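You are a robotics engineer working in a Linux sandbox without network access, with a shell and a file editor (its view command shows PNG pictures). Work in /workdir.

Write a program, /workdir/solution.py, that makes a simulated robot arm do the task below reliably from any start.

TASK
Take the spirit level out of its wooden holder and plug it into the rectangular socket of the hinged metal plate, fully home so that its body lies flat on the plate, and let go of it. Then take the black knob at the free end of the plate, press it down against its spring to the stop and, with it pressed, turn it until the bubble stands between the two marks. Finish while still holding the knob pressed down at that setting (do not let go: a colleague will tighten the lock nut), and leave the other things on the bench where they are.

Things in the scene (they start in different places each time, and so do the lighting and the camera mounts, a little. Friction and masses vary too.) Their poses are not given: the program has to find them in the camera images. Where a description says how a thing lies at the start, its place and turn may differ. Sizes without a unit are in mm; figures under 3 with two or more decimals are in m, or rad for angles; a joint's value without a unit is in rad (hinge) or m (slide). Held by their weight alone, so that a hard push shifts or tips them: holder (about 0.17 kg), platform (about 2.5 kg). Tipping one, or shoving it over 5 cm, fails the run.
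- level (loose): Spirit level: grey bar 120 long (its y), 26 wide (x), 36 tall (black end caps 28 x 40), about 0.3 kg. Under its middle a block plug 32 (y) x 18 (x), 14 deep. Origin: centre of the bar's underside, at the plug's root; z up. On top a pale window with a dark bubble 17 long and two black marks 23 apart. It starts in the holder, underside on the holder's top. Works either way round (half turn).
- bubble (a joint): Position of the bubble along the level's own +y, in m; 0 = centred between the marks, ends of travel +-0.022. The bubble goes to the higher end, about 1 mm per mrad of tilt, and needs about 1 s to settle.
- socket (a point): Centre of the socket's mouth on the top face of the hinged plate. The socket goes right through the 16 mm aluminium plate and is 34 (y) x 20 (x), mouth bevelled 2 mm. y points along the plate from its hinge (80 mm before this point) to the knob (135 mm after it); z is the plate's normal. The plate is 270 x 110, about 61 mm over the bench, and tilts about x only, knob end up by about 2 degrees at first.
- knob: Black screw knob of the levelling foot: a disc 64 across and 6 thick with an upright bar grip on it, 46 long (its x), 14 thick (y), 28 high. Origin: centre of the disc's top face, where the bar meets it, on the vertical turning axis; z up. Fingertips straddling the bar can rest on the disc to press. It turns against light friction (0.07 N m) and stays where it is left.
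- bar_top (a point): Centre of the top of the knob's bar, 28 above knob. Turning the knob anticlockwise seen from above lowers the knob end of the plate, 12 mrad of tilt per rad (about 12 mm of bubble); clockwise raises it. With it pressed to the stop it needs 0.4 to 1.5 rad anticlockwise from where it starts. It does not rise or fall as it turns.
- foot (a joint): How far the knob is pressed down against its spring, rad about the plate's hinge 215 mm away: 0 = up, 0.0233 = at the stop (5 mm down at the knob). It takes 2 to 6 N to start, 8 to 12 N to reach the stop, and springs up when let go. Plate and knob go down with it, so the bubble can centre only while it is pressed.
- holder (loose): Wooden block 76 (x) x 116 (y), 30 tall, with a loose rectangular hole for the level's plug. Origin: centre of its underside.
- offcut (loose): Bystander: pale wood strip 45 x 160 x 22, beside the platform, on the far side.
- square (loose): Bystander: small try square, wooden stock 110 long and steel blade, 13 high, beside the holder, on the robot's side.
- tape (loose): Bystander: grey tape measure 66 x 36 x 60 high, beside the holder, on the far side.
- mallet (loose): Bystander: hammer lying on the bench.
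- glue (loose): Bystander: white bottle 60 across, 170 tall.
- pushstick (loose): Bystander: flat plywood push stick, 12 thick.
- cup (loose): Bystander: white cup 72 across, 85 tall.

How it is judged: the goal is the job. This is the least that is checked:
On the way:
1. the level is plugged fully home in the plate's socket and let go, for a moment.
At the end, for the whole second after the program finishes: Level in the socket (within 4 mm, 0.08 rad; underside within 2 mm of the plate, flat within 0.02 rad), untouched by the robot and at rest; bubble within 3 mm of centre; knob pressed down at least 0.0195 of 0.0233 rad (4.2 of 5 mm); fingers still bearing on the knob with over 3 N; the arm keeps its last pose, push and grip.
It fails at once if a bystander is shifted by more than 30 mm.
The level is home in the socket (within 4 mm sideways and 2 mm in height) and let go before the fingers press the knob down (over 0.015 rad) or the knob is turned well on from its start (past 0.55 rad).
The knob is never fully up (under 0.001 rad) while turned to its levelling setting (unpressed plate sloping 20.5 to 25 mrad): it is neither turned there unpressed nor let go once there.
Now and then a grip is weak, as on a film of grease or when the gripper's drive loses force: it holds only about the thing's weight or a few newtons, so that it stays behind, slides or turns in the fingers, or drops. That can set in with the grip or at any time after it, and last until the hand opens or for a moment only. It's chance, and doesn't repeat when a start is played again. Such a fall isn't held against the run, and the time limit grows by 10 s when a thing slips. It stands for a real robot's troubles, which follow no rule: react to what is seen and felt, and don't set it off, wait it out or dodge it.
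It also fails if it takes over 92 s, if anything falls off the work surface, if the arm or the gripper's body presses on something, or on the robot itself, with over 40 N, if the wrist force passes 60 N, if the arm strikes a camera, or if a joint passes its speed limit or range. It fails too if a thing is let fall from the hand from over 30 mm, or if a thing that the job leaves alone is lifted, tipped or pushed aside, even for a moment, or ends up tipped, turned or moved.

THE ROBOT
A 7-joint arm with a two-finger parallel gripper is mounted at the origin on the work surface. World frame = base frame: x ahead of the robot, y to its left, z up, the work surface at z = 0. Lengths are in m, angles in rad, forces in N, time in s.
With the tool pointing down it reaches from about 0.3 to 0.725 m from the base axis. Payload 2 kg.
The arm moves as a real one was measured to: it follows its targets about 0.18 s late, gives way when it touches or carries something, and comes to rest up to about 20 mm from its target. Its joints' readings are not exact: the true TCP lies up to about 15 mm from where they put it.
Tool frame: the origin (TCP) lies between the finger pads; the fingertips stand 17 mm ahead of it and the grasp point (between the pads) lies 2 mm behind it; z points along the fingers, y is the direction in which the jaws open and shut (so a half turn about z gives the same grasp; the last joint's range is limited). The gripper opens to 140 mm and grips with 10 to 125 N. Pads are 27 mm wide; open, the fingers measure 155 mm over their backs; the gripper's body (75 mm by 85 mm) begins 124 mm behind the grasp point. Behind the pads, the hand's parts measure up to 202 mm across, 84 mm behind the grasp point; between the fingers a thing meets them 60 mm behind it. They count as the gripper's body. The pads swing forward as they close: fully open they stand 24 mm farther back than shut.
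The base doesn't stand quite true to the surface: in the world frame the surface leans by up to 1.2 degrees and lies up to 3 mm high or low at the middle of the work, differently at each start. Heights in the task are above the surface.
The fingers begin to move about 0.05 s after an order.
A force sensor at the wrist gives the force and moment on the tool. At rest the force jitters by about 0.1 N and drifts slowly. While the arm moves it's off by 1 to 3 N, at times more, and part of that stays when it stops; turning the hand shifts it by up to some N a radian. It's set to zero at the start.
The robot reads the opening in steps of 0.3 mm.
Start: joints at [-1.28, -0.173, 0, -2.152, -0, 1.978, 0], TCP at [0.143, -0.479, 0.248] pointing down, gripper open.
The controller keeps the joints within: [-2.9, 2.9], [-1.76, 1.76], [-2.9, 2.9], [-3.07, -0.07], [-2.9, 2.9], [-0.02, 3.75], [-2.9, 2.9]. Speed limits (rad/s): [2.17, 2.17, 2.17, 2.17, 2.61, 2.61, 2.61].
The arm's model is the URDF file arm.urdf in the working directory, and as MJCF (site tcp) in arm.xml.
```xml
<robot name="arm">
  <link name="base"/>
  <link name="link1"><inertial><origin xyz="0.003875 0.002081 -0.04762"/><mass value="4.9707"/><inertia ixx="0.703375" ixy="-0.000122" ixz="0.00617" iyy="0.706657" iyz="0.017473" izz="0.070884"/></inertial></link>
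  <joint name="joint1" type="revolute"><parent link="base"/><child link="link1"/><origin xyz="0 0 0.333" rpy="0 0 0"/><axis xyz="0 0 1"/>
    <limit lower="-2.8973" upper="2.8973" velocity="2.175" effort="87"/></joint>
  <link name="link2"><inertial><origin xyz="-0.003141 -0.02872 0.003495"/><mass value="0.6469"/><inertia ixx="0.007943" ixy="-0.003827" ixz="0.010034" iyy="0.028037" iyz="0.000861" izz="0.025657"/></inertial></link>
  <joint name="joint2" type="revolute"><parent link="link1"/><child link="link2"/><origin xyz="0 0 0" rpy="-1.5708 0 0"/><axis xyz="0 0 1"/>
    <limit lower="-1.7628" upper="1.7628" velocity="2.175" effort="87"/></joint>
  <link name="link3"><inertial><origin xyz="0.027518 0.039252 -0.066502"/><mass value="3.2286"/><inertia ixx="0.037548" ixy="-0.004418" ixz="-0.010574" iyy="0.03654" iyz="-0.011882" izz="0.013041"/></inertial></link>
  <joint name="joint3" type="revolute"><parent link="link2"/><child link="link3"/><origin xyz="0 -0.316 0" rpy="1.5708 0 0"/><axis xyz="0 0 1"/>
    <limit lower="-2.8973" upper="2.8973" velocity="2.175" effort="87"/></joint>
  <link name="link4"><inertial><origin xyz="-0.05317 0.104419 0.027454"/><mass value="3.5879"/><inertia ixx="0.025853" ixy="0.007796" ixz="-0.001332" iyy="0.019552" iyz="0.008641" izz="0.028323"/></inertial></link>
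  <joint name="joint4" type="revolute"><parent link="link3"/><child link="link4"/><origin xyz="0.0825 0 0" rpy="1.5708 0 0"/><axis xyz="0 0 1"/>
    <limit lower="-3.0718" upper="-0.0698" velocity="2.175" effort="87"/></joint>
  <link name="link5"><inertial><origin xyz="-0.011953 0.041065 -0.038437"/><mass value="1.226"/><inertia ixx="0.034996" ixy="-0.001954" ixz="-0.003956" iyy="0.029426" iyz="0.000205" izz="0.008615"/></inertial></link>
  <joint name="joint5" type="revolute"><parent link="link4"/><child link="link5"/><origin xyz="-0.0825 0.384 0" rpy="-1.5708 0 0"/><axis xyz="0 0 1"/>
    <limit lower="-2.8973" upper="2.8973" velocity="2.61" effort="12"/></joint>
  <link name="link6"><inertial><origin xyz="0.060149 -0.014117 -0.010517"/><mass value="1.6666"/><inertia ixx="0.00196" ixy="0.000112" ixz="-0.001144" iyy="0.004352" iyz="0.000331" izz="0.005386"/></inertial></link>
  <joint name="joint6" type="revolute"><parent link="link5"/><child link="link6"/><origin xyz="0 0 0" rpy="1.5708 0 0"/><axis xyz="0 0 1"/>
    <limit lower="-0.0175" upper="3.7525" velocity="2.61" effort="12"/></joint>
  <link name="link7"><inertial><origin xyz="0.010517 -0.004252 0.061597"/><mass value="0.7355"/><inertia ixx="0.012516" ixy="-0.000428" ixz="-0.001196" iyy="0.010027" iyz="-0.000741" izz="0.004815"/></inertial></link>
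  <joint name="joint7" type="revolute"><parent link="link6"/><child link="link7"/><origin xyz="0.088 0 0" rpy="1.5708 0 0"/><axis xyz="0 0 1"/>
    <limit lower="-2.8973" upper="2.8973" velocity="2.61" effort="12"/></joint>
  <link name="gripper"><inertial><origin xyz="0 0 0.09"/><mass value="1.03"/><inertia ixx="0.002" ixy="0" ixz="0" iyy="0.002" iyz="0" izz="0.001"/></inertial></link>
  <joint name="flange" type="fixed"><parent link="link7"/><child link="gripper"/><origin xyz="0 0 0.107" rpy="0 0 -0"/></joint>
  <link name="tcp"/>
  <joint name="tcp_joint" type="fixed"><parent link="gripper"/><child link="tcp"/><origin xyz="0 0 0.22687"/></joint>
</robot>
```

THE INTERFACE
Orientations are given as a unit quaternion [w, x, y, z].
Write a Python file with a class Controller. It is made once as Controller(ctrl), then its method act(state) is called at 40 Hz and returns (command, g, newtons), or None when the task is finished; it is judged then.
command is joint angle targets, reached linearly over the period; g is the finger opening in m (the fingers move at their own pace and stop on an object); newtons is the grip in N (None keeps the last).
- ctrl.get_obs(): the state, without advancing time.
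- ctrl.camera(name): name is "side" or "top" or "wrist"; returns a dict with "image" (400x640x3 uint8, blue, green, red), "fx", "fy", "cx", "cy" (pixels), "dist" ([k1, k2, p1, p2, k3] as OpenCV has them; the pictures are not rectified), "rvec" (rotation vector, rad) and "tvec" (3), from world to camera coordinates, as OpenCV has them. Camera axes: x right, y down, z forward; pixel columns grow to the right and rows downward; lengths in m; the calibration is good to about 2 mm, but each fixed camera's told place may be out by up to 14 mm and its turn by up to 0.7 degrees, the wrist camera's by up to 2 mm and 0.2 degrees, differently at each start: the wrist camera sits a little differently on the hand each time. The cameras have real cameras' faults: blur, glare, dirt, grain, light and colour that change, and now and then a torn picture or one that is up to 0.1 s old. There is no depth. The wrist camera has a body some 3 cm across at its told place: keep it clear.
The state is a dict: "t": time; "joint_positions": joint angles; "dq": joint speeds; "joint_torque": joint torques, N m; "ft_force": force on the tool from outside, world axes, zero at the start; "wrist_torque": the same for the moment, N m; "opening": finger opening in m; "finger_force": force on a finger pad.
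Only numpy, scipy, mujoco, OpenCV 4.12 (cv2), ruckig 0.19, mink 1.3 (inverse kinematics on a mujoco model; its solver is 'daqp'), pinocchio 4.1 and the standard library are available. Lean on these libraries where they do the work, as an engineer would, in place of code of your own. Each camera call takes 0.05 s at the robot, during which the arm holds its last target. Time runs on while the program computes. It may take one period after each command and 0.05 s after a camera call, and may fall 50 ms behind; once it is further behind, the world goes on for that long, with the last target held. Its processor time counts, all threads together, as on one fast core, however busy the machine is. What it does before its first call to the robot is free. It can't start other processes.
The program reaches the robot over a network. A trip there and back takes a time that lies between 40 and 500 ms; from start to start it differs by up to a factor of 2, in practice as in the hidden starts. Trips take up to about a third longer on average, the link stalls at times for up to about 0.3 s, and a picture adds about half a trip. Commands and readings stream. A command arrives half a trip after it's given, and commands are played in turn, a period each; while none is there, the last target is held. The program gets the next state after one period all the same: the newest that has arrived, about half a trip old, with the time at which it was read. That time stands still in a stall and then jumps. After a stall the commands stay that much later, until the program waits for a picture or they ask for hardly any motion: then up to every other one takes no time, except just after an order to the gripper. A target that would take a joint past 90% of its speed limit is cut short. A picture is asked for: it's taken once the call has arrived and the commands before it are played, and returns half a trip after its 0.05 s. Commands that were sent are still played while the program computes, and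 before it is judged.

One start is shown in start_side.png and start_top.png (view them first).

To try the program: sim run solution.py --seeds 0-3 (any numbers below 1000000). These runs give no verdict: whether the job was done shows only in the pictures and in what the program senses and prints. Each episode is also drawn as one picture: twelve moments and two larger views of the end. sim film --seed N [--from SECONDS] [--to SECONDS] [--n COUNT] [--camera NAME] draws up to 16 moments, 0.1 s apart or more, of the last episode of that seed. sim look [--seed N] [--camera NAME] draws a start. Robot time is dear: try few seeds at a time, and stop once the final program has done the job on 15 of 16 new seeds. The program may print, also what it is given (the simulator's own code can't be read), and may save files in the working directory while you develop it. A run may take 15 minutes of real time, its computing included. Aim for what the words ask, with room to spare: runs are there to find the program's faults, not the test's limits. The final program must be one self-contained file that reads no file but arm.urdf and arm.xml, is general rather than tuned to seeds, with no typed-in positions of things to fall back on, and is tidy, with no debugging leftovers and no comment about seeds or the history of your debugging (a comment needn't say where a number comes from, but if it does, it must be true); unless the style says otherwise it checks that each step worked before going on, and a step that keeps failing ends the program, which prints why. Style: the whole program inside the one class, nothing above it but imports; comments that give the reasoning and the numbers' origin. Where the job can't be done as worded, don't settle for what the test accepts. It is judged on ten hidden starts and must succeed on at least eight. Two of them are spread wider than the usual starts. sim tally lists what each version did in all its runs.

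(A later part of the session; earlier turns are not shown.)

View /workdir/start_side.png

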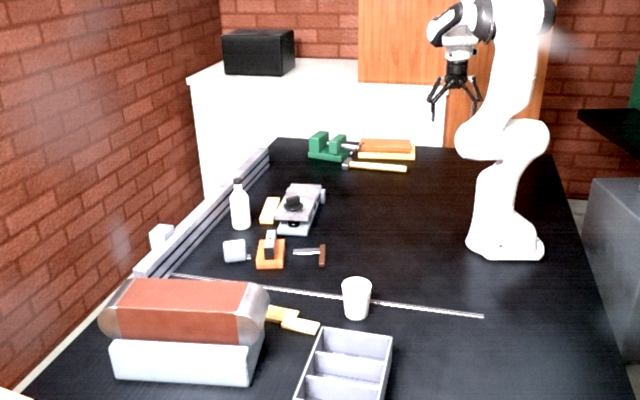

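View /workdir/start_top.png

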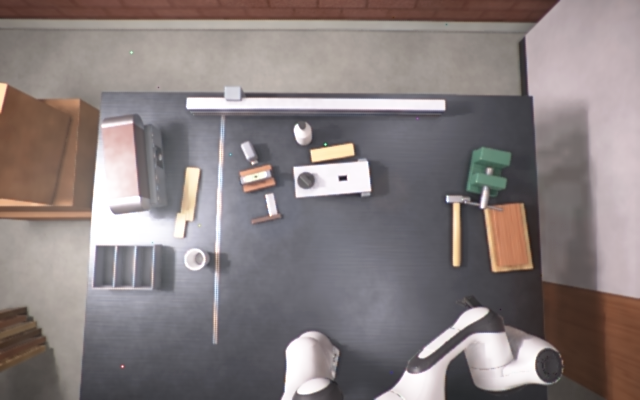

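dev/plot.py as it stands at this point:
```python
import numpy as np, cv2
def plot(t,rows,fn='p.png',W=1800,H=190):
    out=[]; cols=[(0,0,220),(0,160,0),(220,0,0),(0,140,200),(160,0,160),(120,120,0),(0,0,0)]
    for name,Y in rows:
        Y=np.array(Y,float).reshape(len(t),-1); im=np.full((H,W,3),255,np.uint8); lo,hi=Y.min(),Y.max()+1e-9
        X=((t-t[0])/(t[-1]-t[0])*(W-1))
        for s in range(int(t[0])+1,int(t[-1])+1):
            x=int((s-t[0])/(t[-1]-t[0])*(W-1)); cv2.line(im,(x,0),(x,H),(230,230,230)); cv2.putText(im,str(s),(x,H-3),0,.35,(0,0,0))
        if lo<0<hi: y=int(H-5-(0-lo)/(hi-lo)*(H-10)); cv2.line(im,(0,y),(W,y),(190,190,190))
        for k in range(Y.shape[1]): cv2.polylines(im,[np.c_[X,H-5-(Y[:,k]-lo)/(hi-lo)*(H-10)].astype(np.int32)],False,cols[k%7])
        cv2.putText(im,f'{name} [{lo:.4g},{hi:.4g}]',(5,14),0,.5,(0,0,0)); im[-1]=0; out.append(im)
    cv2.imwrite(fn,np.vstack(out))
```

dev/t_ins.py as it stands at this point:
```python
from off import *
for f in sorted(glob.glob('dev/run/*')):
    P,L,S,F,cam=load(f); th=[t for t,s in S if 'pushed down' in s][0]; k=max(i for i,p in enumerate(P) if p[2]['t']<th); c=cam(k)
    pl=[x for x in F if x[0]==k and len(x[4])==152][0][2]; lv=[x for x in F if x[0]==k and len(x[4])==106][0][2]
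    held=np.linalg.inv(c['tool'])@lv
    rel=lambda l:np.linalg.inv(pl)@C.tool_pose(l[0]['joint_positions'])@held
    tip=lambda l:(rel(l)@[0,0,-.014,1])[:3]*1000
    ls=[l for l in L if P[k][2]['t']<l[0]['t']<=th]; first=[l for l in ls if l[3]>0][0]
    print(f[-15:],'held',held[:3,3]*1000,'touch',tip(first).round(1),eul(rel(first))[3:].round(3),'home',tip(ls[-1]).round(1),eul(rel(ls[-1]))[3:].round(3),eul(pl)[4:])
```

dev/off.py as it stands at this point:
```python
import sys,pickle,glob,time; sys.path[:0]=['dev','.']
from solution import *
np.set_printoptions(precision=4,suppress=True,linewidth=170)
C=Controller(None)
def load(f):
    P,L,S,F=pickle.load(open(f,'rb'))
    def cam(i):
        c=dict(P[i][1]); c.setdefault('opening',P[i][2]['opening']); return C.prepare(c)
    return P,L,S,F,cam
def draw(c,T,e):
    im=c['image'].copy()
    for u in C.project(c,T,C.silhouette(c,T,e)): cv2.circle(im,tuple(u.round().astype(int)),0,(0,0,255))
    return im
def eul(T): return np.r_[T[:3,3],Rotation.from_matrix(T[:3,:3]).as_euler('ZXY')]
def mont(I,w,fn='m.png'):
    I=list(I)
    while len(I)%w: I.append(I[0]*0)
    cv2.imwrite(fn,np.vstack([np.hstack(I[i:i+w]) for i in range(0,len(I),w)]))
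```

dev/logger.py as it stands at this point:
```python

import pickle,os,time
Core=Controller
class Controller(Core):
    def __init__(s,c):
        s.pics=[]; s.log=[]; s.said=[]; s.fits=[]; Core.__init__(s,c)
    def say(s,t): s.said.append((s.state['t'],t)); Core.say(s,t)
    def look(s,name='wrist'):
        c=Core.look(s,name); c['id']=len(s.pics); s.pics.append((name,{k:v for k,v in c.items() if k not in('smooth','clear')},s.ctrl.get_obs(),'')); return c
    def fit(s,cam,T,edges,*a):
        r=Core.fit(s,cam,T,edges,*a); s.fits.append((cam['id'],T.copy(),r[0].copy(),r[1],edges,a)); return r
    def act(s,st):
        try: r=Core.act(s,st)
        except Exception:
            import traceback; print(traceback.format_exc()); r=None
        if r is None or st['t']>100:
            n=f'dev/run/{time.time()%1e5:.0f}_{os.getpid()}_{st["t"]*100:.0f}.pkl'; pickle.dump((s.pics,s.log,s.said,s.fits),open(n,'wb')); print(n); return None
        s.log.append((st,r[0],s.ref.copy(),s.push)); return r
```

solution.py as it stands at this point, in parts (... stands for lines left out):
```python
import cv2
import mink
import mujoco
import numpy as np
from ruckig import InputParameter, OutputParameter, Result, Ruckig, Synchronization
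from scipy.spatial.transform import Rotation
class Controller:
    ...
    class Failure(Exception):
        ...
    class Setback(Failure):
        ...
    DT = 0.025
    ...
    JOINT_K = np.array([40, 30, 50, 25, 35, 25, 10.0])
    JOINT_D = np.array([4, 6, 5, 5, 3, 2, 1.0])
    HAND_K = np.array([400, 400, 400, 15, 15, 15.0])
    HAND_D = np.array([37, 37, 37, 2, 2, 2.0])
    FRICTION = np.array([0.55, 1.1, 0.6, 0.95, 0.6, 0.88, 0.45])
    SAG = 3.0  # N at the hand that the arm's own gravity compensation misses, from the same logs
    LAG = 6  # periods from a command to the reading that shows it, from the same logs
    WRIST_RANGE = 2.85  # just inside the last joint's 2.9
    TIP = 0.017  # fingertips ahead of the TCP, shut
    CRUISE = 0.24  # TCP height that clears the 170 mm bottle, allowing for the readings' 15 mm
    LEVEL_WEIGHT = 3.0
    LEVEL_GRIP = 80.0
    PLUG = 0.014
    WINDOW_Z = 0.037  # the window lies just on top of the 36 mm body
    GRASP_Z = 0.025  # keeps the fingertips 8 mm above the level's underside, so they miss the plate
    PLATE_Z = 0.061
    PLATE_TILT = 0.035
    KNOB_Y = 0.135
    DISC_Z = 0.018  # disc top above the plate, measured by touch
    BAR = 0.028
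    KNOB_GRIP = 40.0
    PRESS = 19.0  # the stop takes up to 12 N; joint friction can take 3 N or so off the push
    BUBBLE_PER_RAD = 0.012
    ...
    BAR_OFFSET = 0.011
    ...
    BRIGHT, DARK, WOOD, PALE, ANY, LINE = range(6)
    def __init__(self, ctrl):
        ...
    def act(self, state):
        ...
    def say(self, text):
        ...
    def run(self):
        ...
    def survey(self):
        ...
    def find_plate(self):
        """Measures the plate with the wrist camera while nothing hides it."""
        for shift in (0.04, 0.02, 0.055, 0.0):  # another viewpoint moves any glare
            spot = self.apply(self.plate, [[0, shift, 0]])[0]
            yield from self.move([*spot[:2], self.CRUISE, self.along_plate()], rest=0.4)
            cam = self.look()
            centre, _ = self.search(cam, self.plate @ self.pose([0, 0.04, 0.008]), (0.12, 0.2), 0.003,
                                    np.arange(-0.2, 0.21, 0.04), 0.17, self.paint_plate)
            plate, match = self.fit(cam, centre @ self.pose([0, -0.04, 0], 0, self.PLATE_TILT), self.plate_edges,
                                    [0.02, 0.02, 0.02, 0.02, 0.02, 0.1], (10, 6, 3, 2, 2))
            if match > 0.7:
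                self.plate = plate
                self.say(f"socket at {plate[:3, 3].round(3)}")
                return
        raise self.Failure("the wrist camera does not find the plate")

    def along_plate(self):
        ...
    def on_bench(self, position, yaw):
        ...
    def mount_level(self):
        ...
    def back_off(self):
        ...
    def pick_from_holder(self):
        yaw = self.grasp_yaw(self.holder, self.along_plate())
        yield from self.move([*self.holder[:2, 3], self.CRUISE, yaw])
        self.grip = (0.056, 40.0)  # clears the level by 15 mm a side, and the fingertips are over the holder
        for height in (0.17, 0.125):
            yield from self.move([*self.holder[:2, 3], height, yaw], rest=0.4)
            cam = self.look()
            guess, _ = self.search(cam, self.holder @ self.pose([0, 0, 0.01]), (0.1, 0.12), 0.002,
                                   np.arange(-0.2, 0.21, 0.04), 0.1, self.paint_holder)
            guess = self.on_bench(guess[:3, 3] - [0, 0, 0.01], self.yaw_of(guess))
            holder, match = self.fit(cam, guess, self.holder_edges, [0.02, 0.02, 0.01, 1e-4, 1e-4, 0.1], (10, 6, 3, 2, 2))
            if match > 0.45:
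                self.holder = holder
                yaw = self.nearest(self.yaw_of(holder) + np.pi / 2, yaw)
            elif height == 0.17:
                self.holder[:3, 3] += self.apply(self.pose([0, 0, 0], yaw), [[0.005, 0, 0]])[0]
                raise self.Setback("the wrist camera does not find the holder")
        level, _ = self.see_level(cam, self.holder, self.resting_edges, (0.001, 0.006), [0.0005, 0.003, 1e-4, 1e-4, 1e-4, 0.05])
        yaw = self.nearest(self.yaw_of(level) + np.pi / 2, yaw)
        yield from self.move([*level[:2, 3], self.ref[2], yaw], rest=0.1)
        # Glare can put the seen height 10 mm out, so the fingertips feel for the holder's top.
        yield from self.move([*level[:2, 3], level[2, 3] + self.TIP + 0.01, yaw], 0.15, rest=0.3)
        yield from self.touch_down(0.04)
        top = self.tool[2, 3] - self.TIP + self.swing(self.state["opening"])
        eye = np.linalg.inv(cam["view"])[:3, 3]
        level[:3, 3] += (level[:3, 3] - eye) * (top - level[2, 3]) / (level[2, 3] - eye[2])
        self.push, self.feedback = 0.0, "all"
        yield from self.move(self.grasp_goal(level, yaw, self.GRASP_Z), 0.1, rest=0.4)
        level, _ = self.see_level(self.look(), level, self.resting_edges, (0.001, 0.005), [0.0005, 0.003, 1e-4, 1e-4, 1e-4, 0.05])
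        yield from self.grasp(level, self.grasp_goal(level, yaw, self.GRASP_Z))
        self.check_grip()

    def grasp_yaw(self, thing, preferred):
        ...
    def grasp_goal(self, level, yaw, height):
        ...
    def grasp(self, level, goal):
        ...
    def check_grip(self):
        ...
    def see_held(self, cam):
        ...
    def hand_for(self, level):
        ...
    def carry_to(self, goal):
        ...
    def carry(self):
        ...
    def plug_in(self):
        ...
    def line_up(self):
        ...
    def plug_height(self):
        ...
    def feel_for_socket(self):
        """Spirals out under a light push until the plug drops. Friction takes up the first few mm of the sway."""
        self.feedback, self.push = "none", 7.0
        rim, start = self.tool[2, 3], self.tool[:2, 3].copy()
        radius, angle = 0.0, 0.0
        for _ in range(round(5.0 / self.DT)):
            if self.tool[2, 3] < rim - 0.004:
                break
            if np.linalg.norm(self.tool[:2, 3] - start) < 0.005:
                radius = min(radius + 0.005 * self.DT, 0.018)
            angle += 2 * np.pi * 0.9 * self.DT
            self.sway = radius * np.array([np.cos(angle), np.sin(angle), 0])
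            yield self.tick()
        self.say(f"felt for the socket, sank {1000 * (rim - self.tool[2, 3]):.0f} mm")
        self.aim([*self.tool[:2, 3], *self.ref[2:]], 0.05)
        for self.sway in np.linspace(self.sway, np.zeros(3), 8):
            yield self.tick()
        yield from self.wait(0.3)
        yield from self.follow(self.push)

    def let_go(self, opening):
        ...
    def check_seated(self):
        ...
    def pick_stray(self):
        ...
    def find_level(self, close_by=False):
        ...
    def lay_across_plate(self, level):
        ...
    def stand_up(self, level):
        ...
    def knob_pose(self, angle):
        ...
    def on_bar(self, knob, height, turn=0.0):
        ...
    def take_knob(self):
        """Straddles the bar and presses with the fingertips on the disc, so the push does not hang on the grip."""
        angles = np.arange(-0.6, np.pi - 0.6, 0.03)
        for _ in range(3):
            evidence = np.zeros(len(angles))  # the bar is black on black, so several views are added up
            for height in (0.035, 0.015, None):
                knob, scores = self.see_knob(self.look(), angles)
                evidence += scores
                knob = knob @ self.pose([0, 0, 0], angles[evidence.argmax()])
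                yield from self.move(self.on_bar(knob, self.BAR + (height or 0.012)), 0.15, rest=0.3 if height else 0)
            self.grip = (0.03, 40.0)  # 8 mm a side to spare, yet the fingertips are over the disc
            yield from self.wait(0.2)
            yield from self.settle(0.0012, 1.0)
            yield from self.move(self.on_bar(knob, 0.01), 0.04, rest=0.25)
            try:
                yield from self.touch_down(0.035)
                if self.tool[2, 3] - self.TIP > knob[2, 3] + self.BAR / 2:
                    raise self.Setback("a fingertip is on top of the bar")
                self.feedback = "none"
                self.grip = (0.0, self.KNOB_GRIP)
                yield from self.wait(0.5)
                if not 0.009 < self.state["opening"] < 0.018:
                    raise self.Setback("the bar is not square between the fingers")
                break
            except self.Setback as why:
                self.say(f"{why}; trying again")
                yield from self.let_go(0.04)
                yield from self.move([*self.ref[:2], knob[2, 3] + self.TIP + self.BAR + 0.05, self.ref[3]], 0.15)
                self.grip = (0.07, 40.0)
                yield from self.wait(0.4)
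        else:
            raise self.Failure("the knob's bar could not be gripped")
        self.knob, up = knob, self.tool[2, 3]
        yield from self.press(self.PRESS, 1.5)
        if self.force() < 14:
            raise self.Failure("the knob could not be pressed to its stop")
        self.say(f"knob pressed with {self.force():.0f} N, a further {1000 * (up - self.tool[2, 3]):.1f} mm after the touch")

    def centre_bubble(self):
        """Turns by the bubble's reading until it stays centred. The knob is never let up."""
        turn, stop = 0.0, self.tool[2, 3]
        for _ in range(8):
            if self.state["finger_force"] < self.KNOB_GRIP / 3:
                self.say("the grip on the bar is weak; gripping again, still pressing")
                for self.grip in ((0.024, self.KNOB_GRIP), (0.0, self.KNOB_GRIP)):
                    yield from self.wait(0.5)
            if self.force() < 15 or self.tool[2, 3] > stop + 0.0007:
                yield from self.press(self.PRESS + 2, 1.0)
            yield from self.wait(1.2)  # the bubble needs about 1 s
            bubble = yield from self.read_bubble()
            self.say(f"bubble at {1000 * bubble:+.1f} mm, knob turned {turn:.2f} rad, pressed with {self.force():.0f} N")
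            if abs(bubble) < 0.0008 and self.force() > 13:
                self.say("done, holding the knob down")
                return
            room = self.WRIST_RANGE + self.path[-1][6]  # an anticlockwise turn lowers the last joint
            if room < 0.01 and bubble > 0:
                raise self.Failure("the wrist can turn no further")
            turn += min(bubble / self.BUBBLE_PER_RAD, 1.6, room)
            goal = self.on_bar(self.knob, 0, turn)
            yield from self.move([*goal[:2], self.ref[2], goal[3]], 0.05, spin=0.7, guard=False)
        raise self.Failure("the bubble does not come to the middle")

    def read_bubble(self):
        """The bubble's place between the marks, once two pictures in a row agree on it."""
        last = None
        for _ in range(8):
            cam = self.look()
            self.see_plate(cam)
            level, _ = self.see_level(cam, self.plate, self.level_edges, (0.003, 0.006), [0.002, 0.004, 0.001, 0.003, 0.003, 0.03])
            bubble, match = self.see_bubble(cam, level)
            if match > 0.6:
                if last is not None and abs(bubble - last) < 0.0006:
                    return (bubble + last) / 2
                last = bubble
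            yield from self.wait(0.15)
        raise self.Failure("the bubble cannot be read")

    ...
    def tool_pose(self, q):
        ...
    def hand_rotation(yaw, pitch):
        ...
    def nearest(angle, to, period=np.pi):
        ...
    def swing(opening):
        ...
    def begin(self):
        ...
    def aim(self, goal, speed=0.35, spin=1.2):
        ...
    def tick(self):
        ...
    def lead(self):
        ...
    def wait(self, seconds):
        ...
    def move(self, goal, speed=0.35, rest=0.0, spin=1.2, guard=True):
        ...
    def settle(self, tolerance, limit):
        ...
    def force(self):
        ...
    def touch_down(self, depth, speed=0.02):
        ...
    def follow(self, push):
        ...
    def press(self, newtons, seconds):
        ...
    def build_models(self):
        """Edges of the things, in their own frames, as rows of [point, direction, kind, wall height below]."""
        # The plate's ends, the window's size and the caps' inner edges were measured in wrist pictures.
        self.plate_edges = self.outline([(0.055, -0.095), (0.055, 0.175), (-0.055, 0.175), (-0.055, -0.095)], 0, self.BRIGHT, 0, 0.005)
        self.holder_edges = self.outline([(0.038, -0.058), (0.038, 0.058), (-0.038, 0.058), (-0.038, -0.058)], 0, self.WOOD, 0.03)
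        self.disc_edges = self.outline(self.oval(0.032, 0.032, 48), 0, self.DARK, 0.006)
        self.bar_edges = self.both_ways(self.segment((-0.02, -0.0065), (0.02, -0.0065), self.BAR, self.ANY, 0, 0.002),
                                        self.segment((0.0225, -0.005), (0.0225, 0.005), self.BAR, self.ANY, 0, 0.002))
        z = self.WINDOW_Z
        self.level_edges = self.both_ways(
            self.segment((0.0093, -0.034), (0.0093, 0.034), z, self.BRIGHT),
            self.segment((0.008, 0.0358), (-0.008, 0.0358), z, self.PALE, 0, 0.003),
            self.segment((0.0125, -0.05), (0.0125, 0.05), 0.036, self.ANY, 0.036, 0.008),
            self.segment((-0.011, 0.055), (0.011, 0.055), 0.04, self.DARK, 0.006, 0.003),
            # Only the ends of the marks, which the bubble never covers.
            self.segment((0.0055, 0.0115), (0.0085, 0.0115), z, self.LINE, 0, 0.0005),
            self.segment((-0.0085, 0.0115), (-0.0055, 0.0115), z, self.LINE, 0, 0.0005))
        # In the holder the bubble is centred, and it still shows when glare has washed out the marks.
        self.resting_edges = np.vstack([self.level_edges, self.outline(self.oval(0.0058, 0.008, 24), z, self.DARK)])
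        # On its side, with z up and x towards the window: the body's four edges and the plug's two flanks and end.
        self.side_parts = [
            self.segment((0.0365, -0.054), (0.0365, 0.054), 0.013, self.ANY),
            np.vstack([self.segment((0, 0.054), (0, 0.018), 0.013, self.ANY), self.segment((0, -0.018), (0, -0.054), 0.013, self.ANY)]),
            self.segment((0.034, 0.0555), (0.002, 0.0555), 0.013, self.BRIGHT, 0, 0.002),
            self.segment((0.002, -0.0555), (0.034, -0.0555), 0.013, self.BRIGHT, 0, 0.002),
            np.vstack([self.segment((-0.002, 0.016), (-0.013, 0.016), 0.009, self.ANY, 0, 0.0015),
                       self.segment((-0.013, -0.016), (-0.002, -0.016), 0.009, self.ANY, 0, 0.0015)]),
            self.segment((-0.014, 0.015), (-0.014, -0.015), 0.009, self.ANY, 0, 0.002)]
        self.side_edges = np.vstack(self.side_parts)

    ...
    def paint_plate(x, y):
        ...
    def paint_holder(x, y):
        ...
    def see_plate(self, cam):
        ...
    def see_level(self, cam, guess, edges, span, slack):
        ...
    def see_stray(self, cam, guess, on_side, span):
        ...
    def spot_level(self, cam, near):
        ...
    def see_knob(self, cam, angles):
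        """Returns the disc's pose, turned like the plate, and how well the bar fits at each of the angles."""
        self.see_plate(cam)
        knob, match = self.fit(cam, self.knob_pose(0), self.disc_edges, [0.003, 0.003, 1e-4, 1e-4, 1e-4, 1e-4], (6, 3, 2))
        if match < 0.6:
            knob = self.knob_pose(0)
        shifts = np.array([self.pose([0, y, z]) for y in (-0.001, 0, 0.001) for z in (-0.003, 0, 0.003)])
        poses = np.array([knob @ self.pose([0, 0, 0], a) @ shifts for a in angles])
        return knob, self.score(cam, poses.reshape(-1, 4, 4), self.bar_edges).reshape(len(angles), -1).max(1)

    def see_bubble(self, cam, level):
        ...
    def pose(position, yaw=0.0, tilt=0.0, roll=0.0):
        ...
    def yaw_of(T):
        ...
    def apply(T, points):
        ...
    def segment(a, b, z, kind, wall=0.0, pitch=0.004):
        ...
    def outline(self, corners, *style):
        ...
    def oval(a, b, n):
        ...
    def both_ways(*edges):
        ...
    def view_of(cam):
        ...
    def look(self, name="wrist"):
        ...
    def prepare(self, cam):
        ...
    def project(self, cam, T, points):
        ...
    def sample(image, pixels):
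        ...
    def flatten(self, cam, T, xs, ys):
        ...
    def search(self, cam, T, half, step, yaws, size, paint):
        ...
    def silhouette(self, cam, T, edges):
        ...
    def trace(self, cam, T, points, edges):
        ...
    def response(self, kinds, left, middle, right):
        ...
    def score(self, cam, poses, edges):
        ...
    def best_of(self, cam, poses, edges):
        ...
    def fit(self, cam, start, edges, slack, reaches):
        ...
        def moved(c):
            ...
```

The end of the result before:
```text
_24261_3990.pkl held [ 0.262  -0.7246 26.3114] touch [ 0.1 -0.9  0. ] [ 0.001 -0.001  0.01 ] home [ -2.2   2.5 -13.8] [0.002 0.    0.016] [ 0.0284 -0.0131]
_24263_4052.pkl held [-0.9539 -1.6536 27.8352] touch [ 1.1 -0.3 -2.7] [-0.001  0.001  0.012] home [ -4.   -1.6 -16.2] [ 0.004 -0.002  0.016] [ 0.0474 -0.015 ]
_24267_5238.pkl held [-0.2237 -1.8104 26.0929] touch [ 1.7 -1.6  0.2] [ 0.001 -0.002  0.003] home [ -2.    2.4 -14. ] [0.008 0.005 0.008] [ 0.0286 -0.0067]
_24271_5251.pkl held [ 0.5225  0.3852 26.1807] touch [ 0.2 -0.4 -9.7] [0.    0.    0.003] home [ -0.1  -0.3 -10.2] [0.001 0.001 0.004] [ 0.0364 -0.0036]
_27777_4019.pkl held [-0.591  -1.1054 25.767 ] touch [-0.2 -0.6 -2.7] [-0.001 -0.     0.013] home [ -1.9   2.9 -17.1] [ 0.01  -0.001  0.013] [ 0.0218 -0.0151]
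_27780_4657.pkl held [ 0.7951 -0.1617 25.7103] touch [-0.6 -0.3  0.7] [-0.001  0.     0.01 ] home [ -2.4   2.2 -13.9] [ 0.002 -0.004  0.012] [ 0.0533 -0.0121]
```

```bash
cd /workdir; cat >> dev/t_ins.py <<'E'
    T=np.array([l[0]['t'] for l in ls]); X=np.array([tip(l) for l in ls]); Fw=np.array([pl[:3,:3].T@l[0]['ft_force'] for l in ls]); Fw-=Fw[:10].mean(0)
    n=min(len(T),200); pad=lambda A:np.vstack([A[:n],np.repeat(A[n-1:n],200-n,0)]); X[:,2]=np.clip(X[:,2],-6,4)
    rows=globals().get('rows',[])+[(f[-15:],pad(X)),('F',pad(Fw))]
from plot import plot
plot(np.arange(200)/40,rows,H=150,W=1400)
E
python3 dev/t_ins.py >/dev/null
```

View /workdir/p.png

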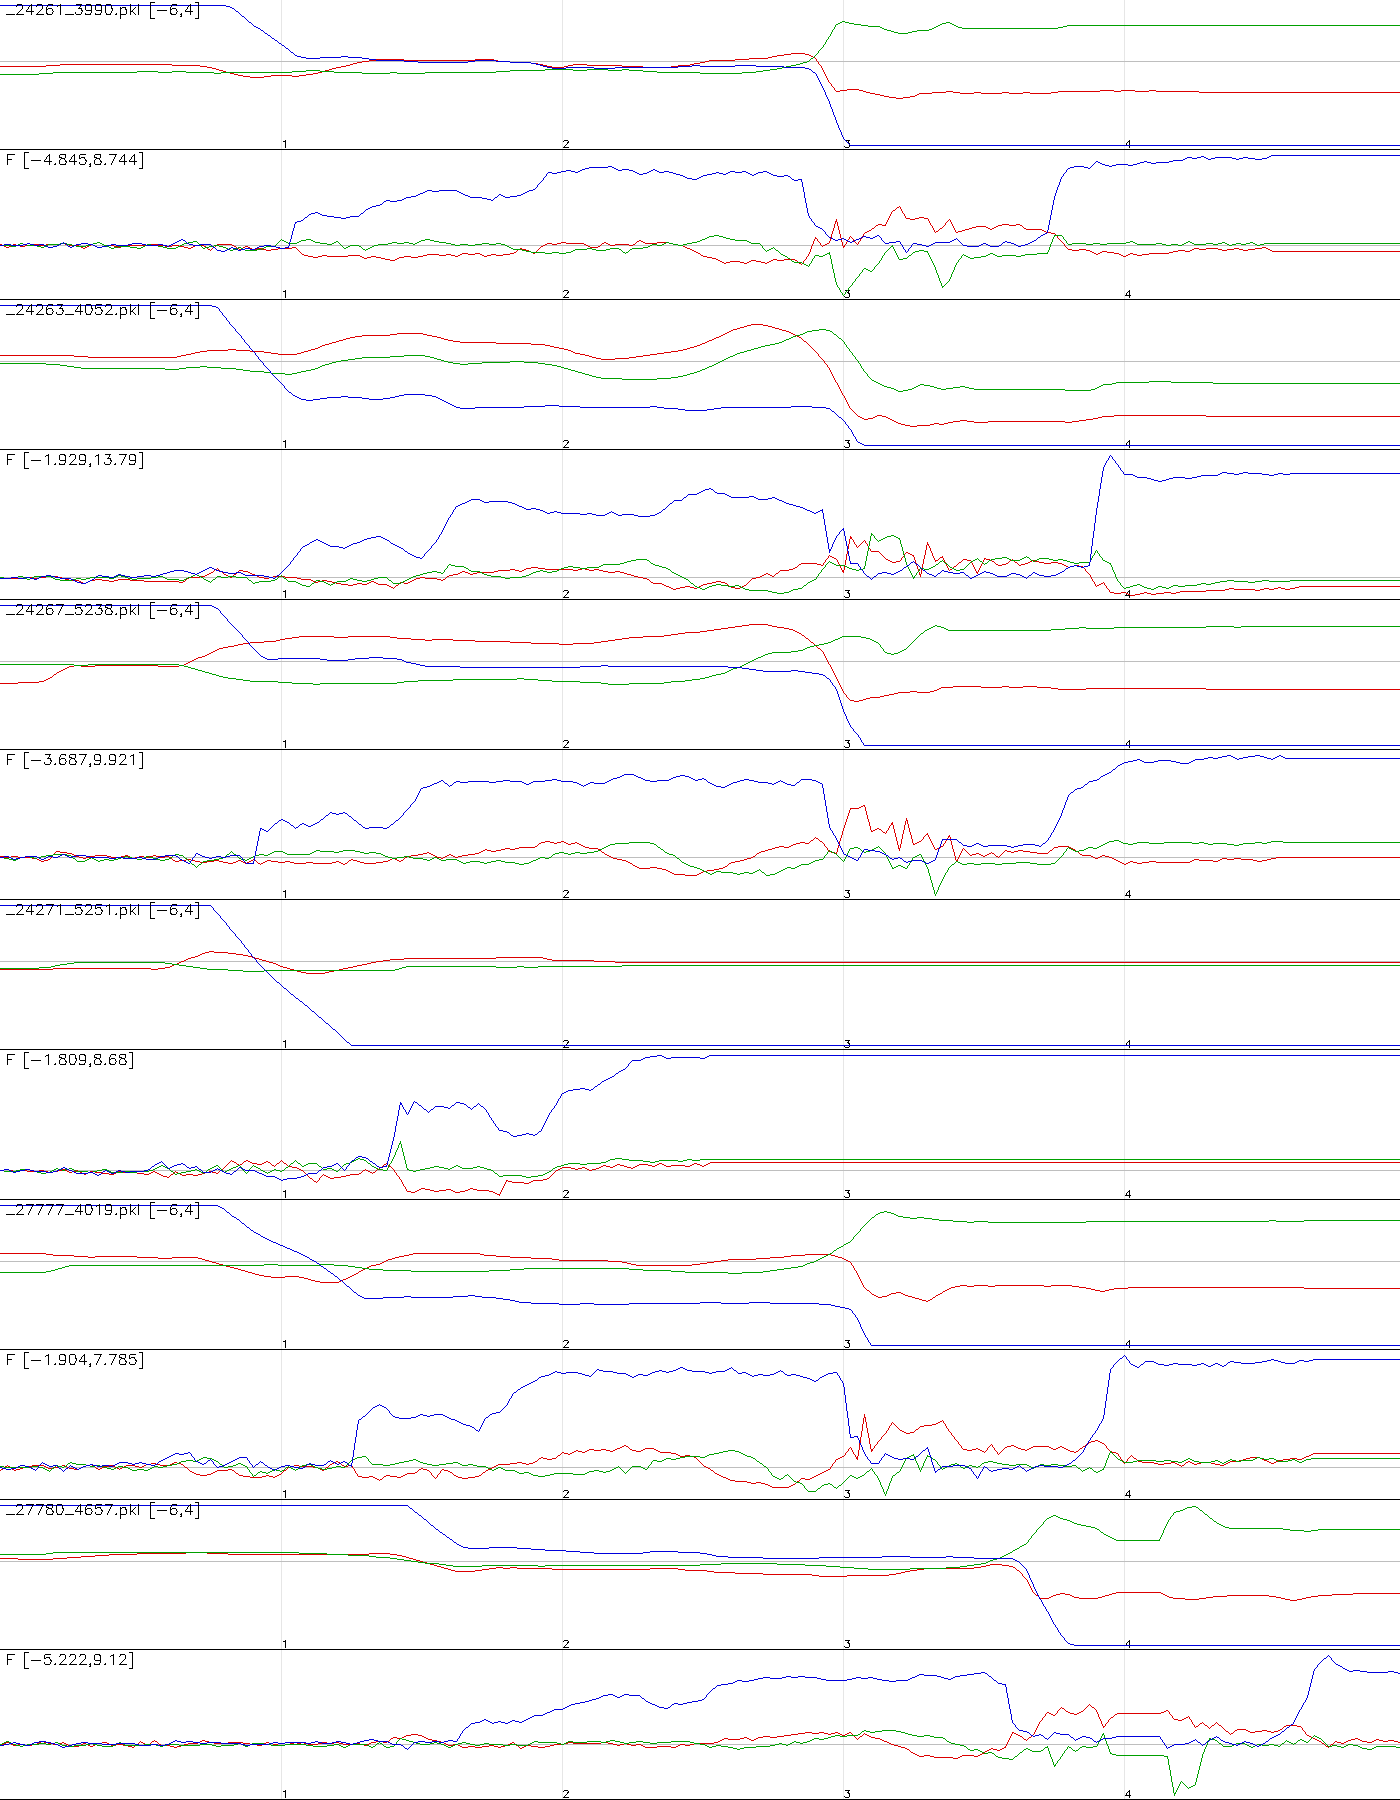

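```bash
cd /workdir; python3 - <<'E'
s=open('solution.py').read()
def rep(a,b):
    global s
    assert s.count(a)==1,(s.count(a),a); s=s.replace(a,b)
rep('''        """Spirals out under a light push until the plug drops. Friction takes up the first few mm of the sway."""''',
'''        """Spirals out under a light push until the plug drops.

        Friction takes up the first few mm of the sway. Once the plug slides, the turns are kept
        1.3 mm apart, closer than its 2 mm of play.
        """''')
rep('''        radius, angle = 0.0, 0.0
        for _ in range(round(5.0 / self.DT)):
            if self.tool[2, 3] < rim - 0.004:
                break
            if np.linalg.norm(self.tool[:2, 3] - start) < 0.005:
                radius = min(radius + 0.005 * self.DT, 0.018)
            angle += 2 * np.pi * 0.9 * self.DT
''','''        radius, angle, travel = 0.0, 0.0, 0.0
        for _ in range(round(7.0 / self.DT)):
            travel = max(travel, np.linalg.norm(self.tool[:2, 3] - start))
            if self.tool[2, 3] < rim - 0.004 or travel > 0.009 or radius > 0.018:
                break
            radius += (0.005 if travel < 0.001 else 0.0013) * self.DT
            angle += 2 * np.pi * self.DT
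''')
rep('''        self.say(f"knob pressed with''','''        # The plate has swung down by 0.0233 rad about its hinge, and the level with it.
        self.plate = self.plate @ self.pose([0, -0.08, 0], 0, -0.0233) @ self.pose([0, 0.08, 0])
        self.say(f"knob pressed with''')
rep('''            cam = self.look()
            self.see_plate(cam)
            level, _ = self.see_level(cam, self.plate, self.level_edges, (0.003, 0.006), [0.002, 0.004, 0.001, 0.003, 0.003, 0.03])
            bubble, match = self.see_bubble(cam, level)
            if match > 0.6:
''','''            # The plate's ends may be out of view from here, so only the level itself is fitted,
            # and it is believed only if its cross edges (marks, window ends, caps) are found.
            cam = self.look()
            level, _ = self.see_level(cam, self.plate, self.level_edges, (0.005, 0.008), [0.002, 0.004, 0.002, 0.003, 0.003, 0.04])
            bubble, match = self.see_bubble(cam, level)
            if match > 0.6 and self.score(cam, level[None], self.cross_edges)[0] > 0.22:
''')
rep('''        # In the holder the bubble''','''        self.cross_edges = self.level_edges[np.abs(self.level_edges[:, 3]) > 0.5]
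        # In the holder the bubble''')
rep("self.disc_edges, [0.003, 0.003, 1e-4","self.disc_edges, [0.002, 0.002, 1e-4")
open('solution.py','w').write(s)
E
cat > dev/t_bub.py <<'E'
from off import *
for f in sorted(glob.glob('dev/run/*'))+sorted(glob.glob('dev/old/*')):
    P,L,S,F,cam=load(f); tp=[t for t,s in S if 'pressed' in s][0]; k0=max(i for i,p in enumerate(P) if p[2]['t']<tp); print(f)
    pl=[x for x in F if x[0]==k0 and len(x[4])==152][0][2]@C.pose([0,-.08,0],0,-.0233)@C.pose([0,.08,0])
    for k in range(k0+1,len(P)):
        c=cam(k); l,s=C.see_level(c,pl,C.level_edges,(.005,.008),[.002,.004,.002,.003,.003,.04]); b,m=C.see_bubble(c,l)
        wrong=C.score(c,np.array([l@C.pose([0,y,0]) for y in np.r_[-.014:-.0025:.0005,.003:.014:.0005]]),C.cross_edges).max()
        print('  ',k,'q7 %.2f'%P[k][2]['joint_positions'][6],((np.linalg.inv(pl)@l)[:3,3]*1000).round(1),'b %.1f m %.2f cross %.2f wrong %.2f'%(b*1000,m,C.score(c,l[None],C.cross_edges)[0],wrong))
E
python3 dev/t_bub.py
```

```text
dev/run/23073_24261_3990.pkl
   12 q7 -0.84 [-2.2  2.7 -0.1] b 9.6 m 0.95 cross 0.78 wrong 0.12
   13 q7 -0.84 [-2.1  2.5 -0.4] b 9.8 m 0.97 cross 0.77 wrong 0.11
   14 q7 -1.65 [-1.8  2.7  0.1] b -0.4 m 0.95 cross 0.56 wrong 0.13
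   15 q7 -1.65 [-1.8  2.6 -0.5] b -0.2 m 0.93 cross 0.57 wrong 0.13
dev/run/23074_24263_4052.pkl
   12 q7 0.34 [-3.1 -0.7 -0.1] b 10.4 m 0.98 cross 0.73 wrong 0.12
   13 q7 0.34 [-3.  -0.8 -0.2] b 10.4 m 0.98 cross 0.70 wrong 0.11
   14 q7 -0.52 [-3.8 -1.2  0.7] b -0.0 m 0.97 cross 0.56 wrong 0.16
   15 q7 -0.52 [-3.8 -1.2  0.7] b -0.0 m 0.97 cross 0.56 wrong 0.16
dev/run/23097_24267_5238.pkl
   12 q7 -0.94 [-1.4  3.8 -0.4] b 10.8 m 0.97 cross 0.79 wrong 0.10
   13 q7 -0.94 [-1.4  3.9 -0.2] b 10.8 m 0.97 cross 0.79 wrong 0.10
   14 q7 -1.86 [-0.5  2.4  0.3] b -0.2 m 0.95 cross 0.54 wrong 0.13
   15 q7 -1.86 [-0.5  2.4  0.1] b -0.2 m 0.94 cross 0.54 wrong 0.13
   16 q7 -1.86 [-0.5  2.4  0.2] b -0.0 m 0.93 cross 0.52 wrong 0.14
   17 q7 -0.80 [-1.2  4.1 -0.1] b 11.8 m 0.97 cross 0.78 wrong 0.11
   18 q7 -0.80 [-1.2  4.1 -0.1] b 11.8 m 0.97 cross 0.77 wrong 0.10
   19 q7 -0.99 [-1.5  4.  -0.1] b 10.2 m 0.95 cross 0.77 wrong 0.10
   20 q7 -0.99 [-1.5  4.  -0.1] b 10.2 m 0.96 cross 0.77 wrong 0.10
   21 q7 0.05 [-4.6  3.8  0.1] b 0.0 m 0.00 cross 0.05 wrong 0.11
   22 q7 0.05 [-4.5  3.6 -0.1] b 0.0 m 0.00 cross 0.05 wrong 0.11
   23 q7 0.05 [-4.4  3.9  0.1] b 0.0 m 0.00 cross 0.06 wrong 0.11
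   24 q7 0.05 [-4.5  4.   0.2] b 0.0 m 0.00 cross 0.06 wrong 0.11
   25 q7 0.05 [-4.5  3.8  0.2] b 0.0 m 0.00 cross 0.05 wrong 0.11
   26 q7 0.05 [-4.6  3.9  0.1] b 0.0 m 0.00 cross 0.05 wrong 0.11
   27 q7 0.05 [-4.4  3.8  0. ] b 0.0 m 0.00 cross 0.04 wrong 0.11
   28 q7 0.05 [-4.6  3.7  0.1] b 0.0 m 0.00 cross 0.05 wrong 0.11
dev/run/23098_24271_5251.pkl
   12 q7 -0.56 [-1.5  1.   0.2] b 13.4 m 0.98 cross 0.91 wrong 0.12
   13 q7 -0.56 [-1.6  1.   0.4] b 13.2 m 0.98 cross 0.88 wrong 0.14
   14 q7 -1.66 [-0.2  1.8 -0.4] b -0.4 m 0.98 cross 0.57 wrong 0.14
   15 q7 -1.66 [-0.2  1.8 -0.4] b -0.4 m 0.98 cross 0.56 wrong 0.14
   16 q7 -1.66 [-0.2  1.8 -0.3] b -0.4 m 0.98 cross 0.57 wrong 0.14
   17 q7 -1.66 [-0.3  1.7 -0.6] b -0.6 m 0.97 cross 0.51 wrong 0.13
   18 q7 -0.71 [-1.2  0.8 -0.3] b 11.0 m 0.98 cross 0.89 wrong 0.10
   19 q7 -0.71 [-1.2  0.8 -0.2] b 11.0 m 0.98 cross 0.90 wrong 0.10
   20 q7 -1.64 [-0.3  1.7 -0.6] b -0.2 m 0.98 cross 0.57 wrong 0.13
   21 q7 -1.64 [-0.3  1.8 -0.4] b -0.2 m 0.98 cross 0.57 wrong 0.14
   22 q7 -0.55 [-1.5  1.   0.3] b 12.8 m 0.98 cross 0.91 wrong 0.11
   23 q7 -0.55 [-1.4  1.   0.2] b 12.8 m 0.98 cross 0.90 wrong 0.11
   24 q7 -0.24 [-1.7  1.3  1. ] b 16.0 m 0.98 cross 0.93 wrong 0.08
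   25 q7 -0.24 [-1.6  1.2  0.9] b 16.0 m 0.98 cross 0.92 wrong 0.10
   26 q7 -0.24 [-1.7  1.3  1.1] b 16.0 m 0.98 cross 0.93 wrong 0.09
dev/run/23144_27777_4019.pkl
   12 q7 -0.64 [-2.1  2.  -0.7] b 11.2 m 0.98 cross 0.67 wrong 0.10
   13 q7 -0.64 [-2.1  2.1 -0.5] b 11.2 m 0.98 cross 0.71 wrong 0.12
   14 q7 -1.55 [-0.4  1.3  0.1] b -0.2 m 0.97 cross 0.57 wrong 0.15
   15 q7 -1.55 [-0.4  1.3 -0.1] b -0.2 m 0.98 cross 0.56 wrong 0.14
dev/run/23158_27780_4657.pkl
   12 q7 -0.58 [-2.2  1.5 -1.3] b 7.8 m 0.94 cross 0.73 wrong 0.10
   13 q7 -0.58 [-2.2  1.4 -1.5] b 7.8 m 0.95 cross 0.79 wrong 0.11
   14 q7 -2.18 [ 0.9  3.5 -0. ] b -11.6 m 0.96 cross 0.89 wrong 0.11
   15 q7 -2.18 [1.  3.5 0.1] b -11.6 m 0.95 cross 0.89 wrong 0.11
   16 q7 -1.34 [-1.1  1.7 -0.8] b -2.0 m 0.95 cross 0.49 wrong 0.14
   17 q7 -1.34 [-1.1  1.6 -1.1] b -2.0 m 0.95 cross 0.50 wrong 0.14
   18 q7 -1.16 [-1.3  1.7 -0.5] b 0.2 m 0.96 cross 0.50 wrong 0.17
   19 q7 -1.16 [-1.3  1.7 -0.4] b 0.2 m 0.96 cross 0.50 wrong 0.17
dev/old/22171_8953_4024.pkl
   12 q7 -0.63 [-3.7  0.8 -0.6] b 10.8 m 0.98 cross 0.83 wrong 0.13
   13 q7 -1.53 [-2.8  0.9  0.3] b -0.0 m 0.98 cross 0.58 wrong 0.14
dev/old/22275_10205_3922.pkl
   12 q7 0.01 [-1.4 -0.8 -0.6] b 11.8 m 0.98 cross 0.71 wrong 0.12
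   13 q7 -0.99 [-1.5 -1.1  0. ] b -0.2 m 0.94 cross 0.51 wrong 0.16
dev/old/22275_10214_3838.pkl
   12 q7 -0.85 [ 0.8  5.2 -0.3] b -23.0 m 0.81 cross 0.15 wrong 0.20
   13 q7 0.55 [-4.4 -8.   0.2] b 0.0 m 0.00 cross 0.00 wrong 0.01
dev/old/22276_10208_3924.pkl
   12 q7 -1.59 [-1.1  1.2  0.1] b 7.6 m 0.96 cross 0.84 wrong 0.14
   13 q7 -2.21 [-1.1  1.   0.8] b -0.6 m 0.96 cross 0.55 wrong 0.13
dev/old/22277_10204_3994.pkl
   12 q7 0.06 [-1.5  1.  -0.1] b 12.0 m 0.93 cross 0.77 wrong 0.11
   13 q7 -0.96 [-1.3  0.4  0.7] b 0.2 m 0.92 cross 0.50 wrong 0.12
dev/old/22346_13062_3753.pkl
   12 q7 -0.06 [-1.7 -0.1 -1.4] b 6.8 m 0.98 cross 0.75 wrong 0.09
   13 q7 -0.64 [-0.7 -0.3 -0.9] b -0.0 m 0.98 cross 0.40 wrong 0.14
```

```bash
cd /workdir; mv dev/run/* dev/old/; python3 - <<'E'
s=open('solution.py').read()
def rep(a,b):
    global s
    assert s.count(a)==1,(s.count(a),a); s=s.replace(a,b)
rep("(0.005, 0.008), [0.002, 0.004, 0.002,","(0.006, 0.01), [0.002, 0.004, 0.002,")
rep("self.cross_edges)[0] > 0.22","self.cross_edges)[0] > 0.25")
rep('''        raise self.Failure("the bubble cannot be read")
''','''        return None
''')
rep('''once two pictures in a row agree on it."""''','''once two pictures agree on it; None if they do not."""''')
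rep('''            bubble = yield from self.read_bubble()
            self.say(f"bubble at {1000 * bubble:+.1f} mm, knob turned {turn:.2f} rad, pressed with {self.force():.0f} N")
''','''            bubble = yield from self.read_bubble()
            if bubble is not None:
                self.say(f"bubble at {1000 * bubble:+.1f} mm, knob turned {turn:.2f} rad, pressed with {self.force():.0f} N")
            elif turn < 0.3:  # at least 0.4 rad is needed anyway, and a part of that changes the view
                bubble = 0.2 * self.BUBBLE_PER_RAD
            else:
                raise self.Failure("the bubble cannot be read; the knob is held at its last setting")
''')
open('solution.py','w').write(s)
E
cat > dev/spiral.py <<'E'

Logged=Controller
class Controller(Logged):
    def plug_in(s):
        for off in ((.003,0),(0,-.003),(-.0025,.0025),(0,.005),(.003,-.003),(-.004,0)):
            yield from s.line_up(); yield from s.move(s.ref+[*off,0,0,0],.05); yield from s.settle(.0008,1)
            yield from s.touch_down(.045); s.say(f'off {off} h {s.plug_height():.4f}')
            if s.plug_height()>.007: yield from s.feel_for_socket()
            s.say(f'   h {s.plug_height():.4f}')
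            s.push=0; yield from s.move([*s.ref[:2],s.plate[2,3]+.05,*s.ref[3:]],.1); s.feedback='all'; yield from s.wait(.3)
        raise s.Failure('x')
E
cat > dev/drop.py <<'E'

Logged=Controller
class Controller(Logged):
    n=None
    def carry(s):
        g=Core.carry(s)
        if s.n is None:
            s.n=np.random.default_rng(int(s.plate[0,3]*1e5)).integers(35,115)
            for i,c in zip(range(s.n),g): yield c
            s.say('FORCED DROP'); s.grip=(.03,40)
            for i,c in zip(range(12),g): yield c
            s.grip=(0,80); yield from g; yield from s.wait(.5)
        yield from g
E
cat solution.py dev/logger.py dev/spiral.py > dev/l1.py; sim run dev/l1.py --seeds 43;cat solution.py dev/logger.py dev/drop.py > dev/l2.py; sim run dev/l2.py --seeds 30,32,35,36
```

```text
seed 43: ran (74.27 s, 2.24 s of it while the program computed)
  peaks (forces smoothed over 0.04 s; joint_speed as a share of its limit): {'wrist_N': 7.62, 'joint_speed': 0.36}
  printed:
      4.7 s  socket at [0.519 0.098 0.077]
     15.3 s  level in hand
     22.2 s  off (0.003, 0) h 0.0128
     27.1 s  felt for the socket, sank 3 mm
     27.8 s     h 0.0003
     32.5 s  off (0, -0.003) h 0.0140
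     36.1 s  felt for the socket, sank 4 mm
     36.9 s     h 0.0023
     42.2 s  off (-0.0025, 0.0025) h 0.0145
     43.6 s  felt for the socket, sank 4 mm
     44.3 s     h 0.0035
     50.1 s  off (0, 0.005) h 0.0155
     54.0 s  felt for the socket, sank 5 mm
     54.8 s     h 0.0021
     59.9 s  off (0.003, -0.003) h 0.0160
     64.6 s  felt for the socket, sank 4 mm
     65.3 s     h 0.0035
     68.9 s  off (-0.004, 0) h 0.0160
     71.2 s  felt for the socket, sank 4 mm
     72.0 s     h 0.0042
     72.9 s  stopped: x
    dev/run/23382_1612_7289.pkl
seed 43 drawn, picture: /workdir/pics/film_28_43.png
1 run
seed 30: ran (37.29 s, 4.5 s of it while the program computed)
  peaks (forces smoothed over 0.04 s; joint_speed as a share of its limit): {'wrist_N': 11.43, 'joint_speed': 0.74}
  printed:
      4.7 s  socket at [0.588 0.231 0.072]
     15.6 s  level in hand
     16.7 s  FORCED DROP
     17.2 s  the level has dropped from the fingers; trying again
     35.0 s  stopped: the level is not to be seen upright or on its side near where it fell
    dev/run/23447_3148_3498.pkl
seed 32: stopped at 92.01 s: out of time (92.01 s, 7.25 s of it while the program computed)
  peaks (forces smoothed over 0.04 s; joint_speed as a share of its limit): {'wrist_N': 30.87, 'joint_speed': 0.81}
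  printed:
      4.5 s  socket at [ 0.685 -0.191  0.082]
     14.8 s  level in hand
     17.3 s  FORCED DROP
     17.7 s  the level has dropped from the fingers; trying again
     24.0 s  level found on its side at [ 0.605 -0.066  0.026]
     25.7 s  the hand has run into something; trying again
     31.9 s  level found on its side at [ 0.605 -0.067  0.028]
     36.1 s  the hand has run into something; trying again
     43.1 s  level found on its side at [ 0.587 -0.065  0.027]
     53.2 s  level found on its side at [ 0.687 -0.234  0.081]
     58.9 s  the fingers closed on nothing; trying again
     67.0 s  level found on its side at [ 0.64  -0.255  0.088]
     75.4 s  level found on its side at [ 0.683 -0.233  0.088]
     80.8 s  the fingers closed on nothing; trying again
seed 35: ran (70.04 s, 9.38 s of it while the program computed)
  peaks (forces smoothed over 0.04 s; joint_speed as a share of its limit): {'wrist_N': 27.33, 'joint_speed': 0.77}
  printed:
      4.7 s  socket at [ 0.591 -0.313  0.072]
     15.4 s  level in hand
     18.5 s  FORCED DROP
     18.9 s  the level has dropped from the fingers; trying again
     23.9 s  level found on its side at [ 0.604 -0.312  0.094]
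     35.0 s  level found on its side at [ 0.606 -0.33   0.074]
     40.3 s  the fingers closed on nothing; trying again
     52.8 s  level found on its side at [ 0.607 -0.33   0.074]
     67.6 s  stopped: the level is not to be seen upright or on its side near where it fell
    dev/run/23500_3152_6759.pkl
seed 36: ran (86.52 s, 4.48 s of it while the program computed)
  peaks (forces smoothed over 0.04 s; joint_speed as a share of its limit): {'wrist_N': 19.8, 'joint_speed': 0.64}
  printed:
      4.5 s  socket at [0.483 0.13  0.075]
     14.9 s  level in hand
     17.6 s  FORCED DROP
     26.0 s  felt for the socket, sank 4 mm
     27.5 s  level pushed down to +9.5 mm from the plate
     32.1 s  the level is not seated; trying again
     38.2 s  level found upright at [0.478 0.137 0.073]
     41.7 s  the level slips in the fingers; trying again
     48.6 s  level found upright at [0.481 0.152 0.065]
     53.2 s  the level slips in the fingers; trying again
     60.5 s  level found upright at [0.481 0.131 0.073]
     64.1 s  level in hand
     69.7 s  level pushed down to -0.2 mm from the plate
     73.0 s  level seated, [ 0.4 -0.6  0.1] mm from the socket as seen
     80.1 s  knob pressed with 18 N, a further 4.5 mm after the touch
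     81.6 s  bubble at +10.0 mm, knob turned 0.00 rad, pressed with 19 N
     85.0 s  bubble at -0.1 mm, knob turned 0.83 rad, pressed with 19 N
     85.0 s  done, holding the knob down
    dev/run/23526_3156_8496.pkl
seed 30 drawn, picture: /workdir/pics/film_32_30.png
seed 32 drawn, picture: /workdir/pics/film_32_32.png
seed 35 drawn, picture: /workdir/pics/film_32_35.png
seed 36 drawn, picture: /workdir/pics/film_32_36.png
4 run
```

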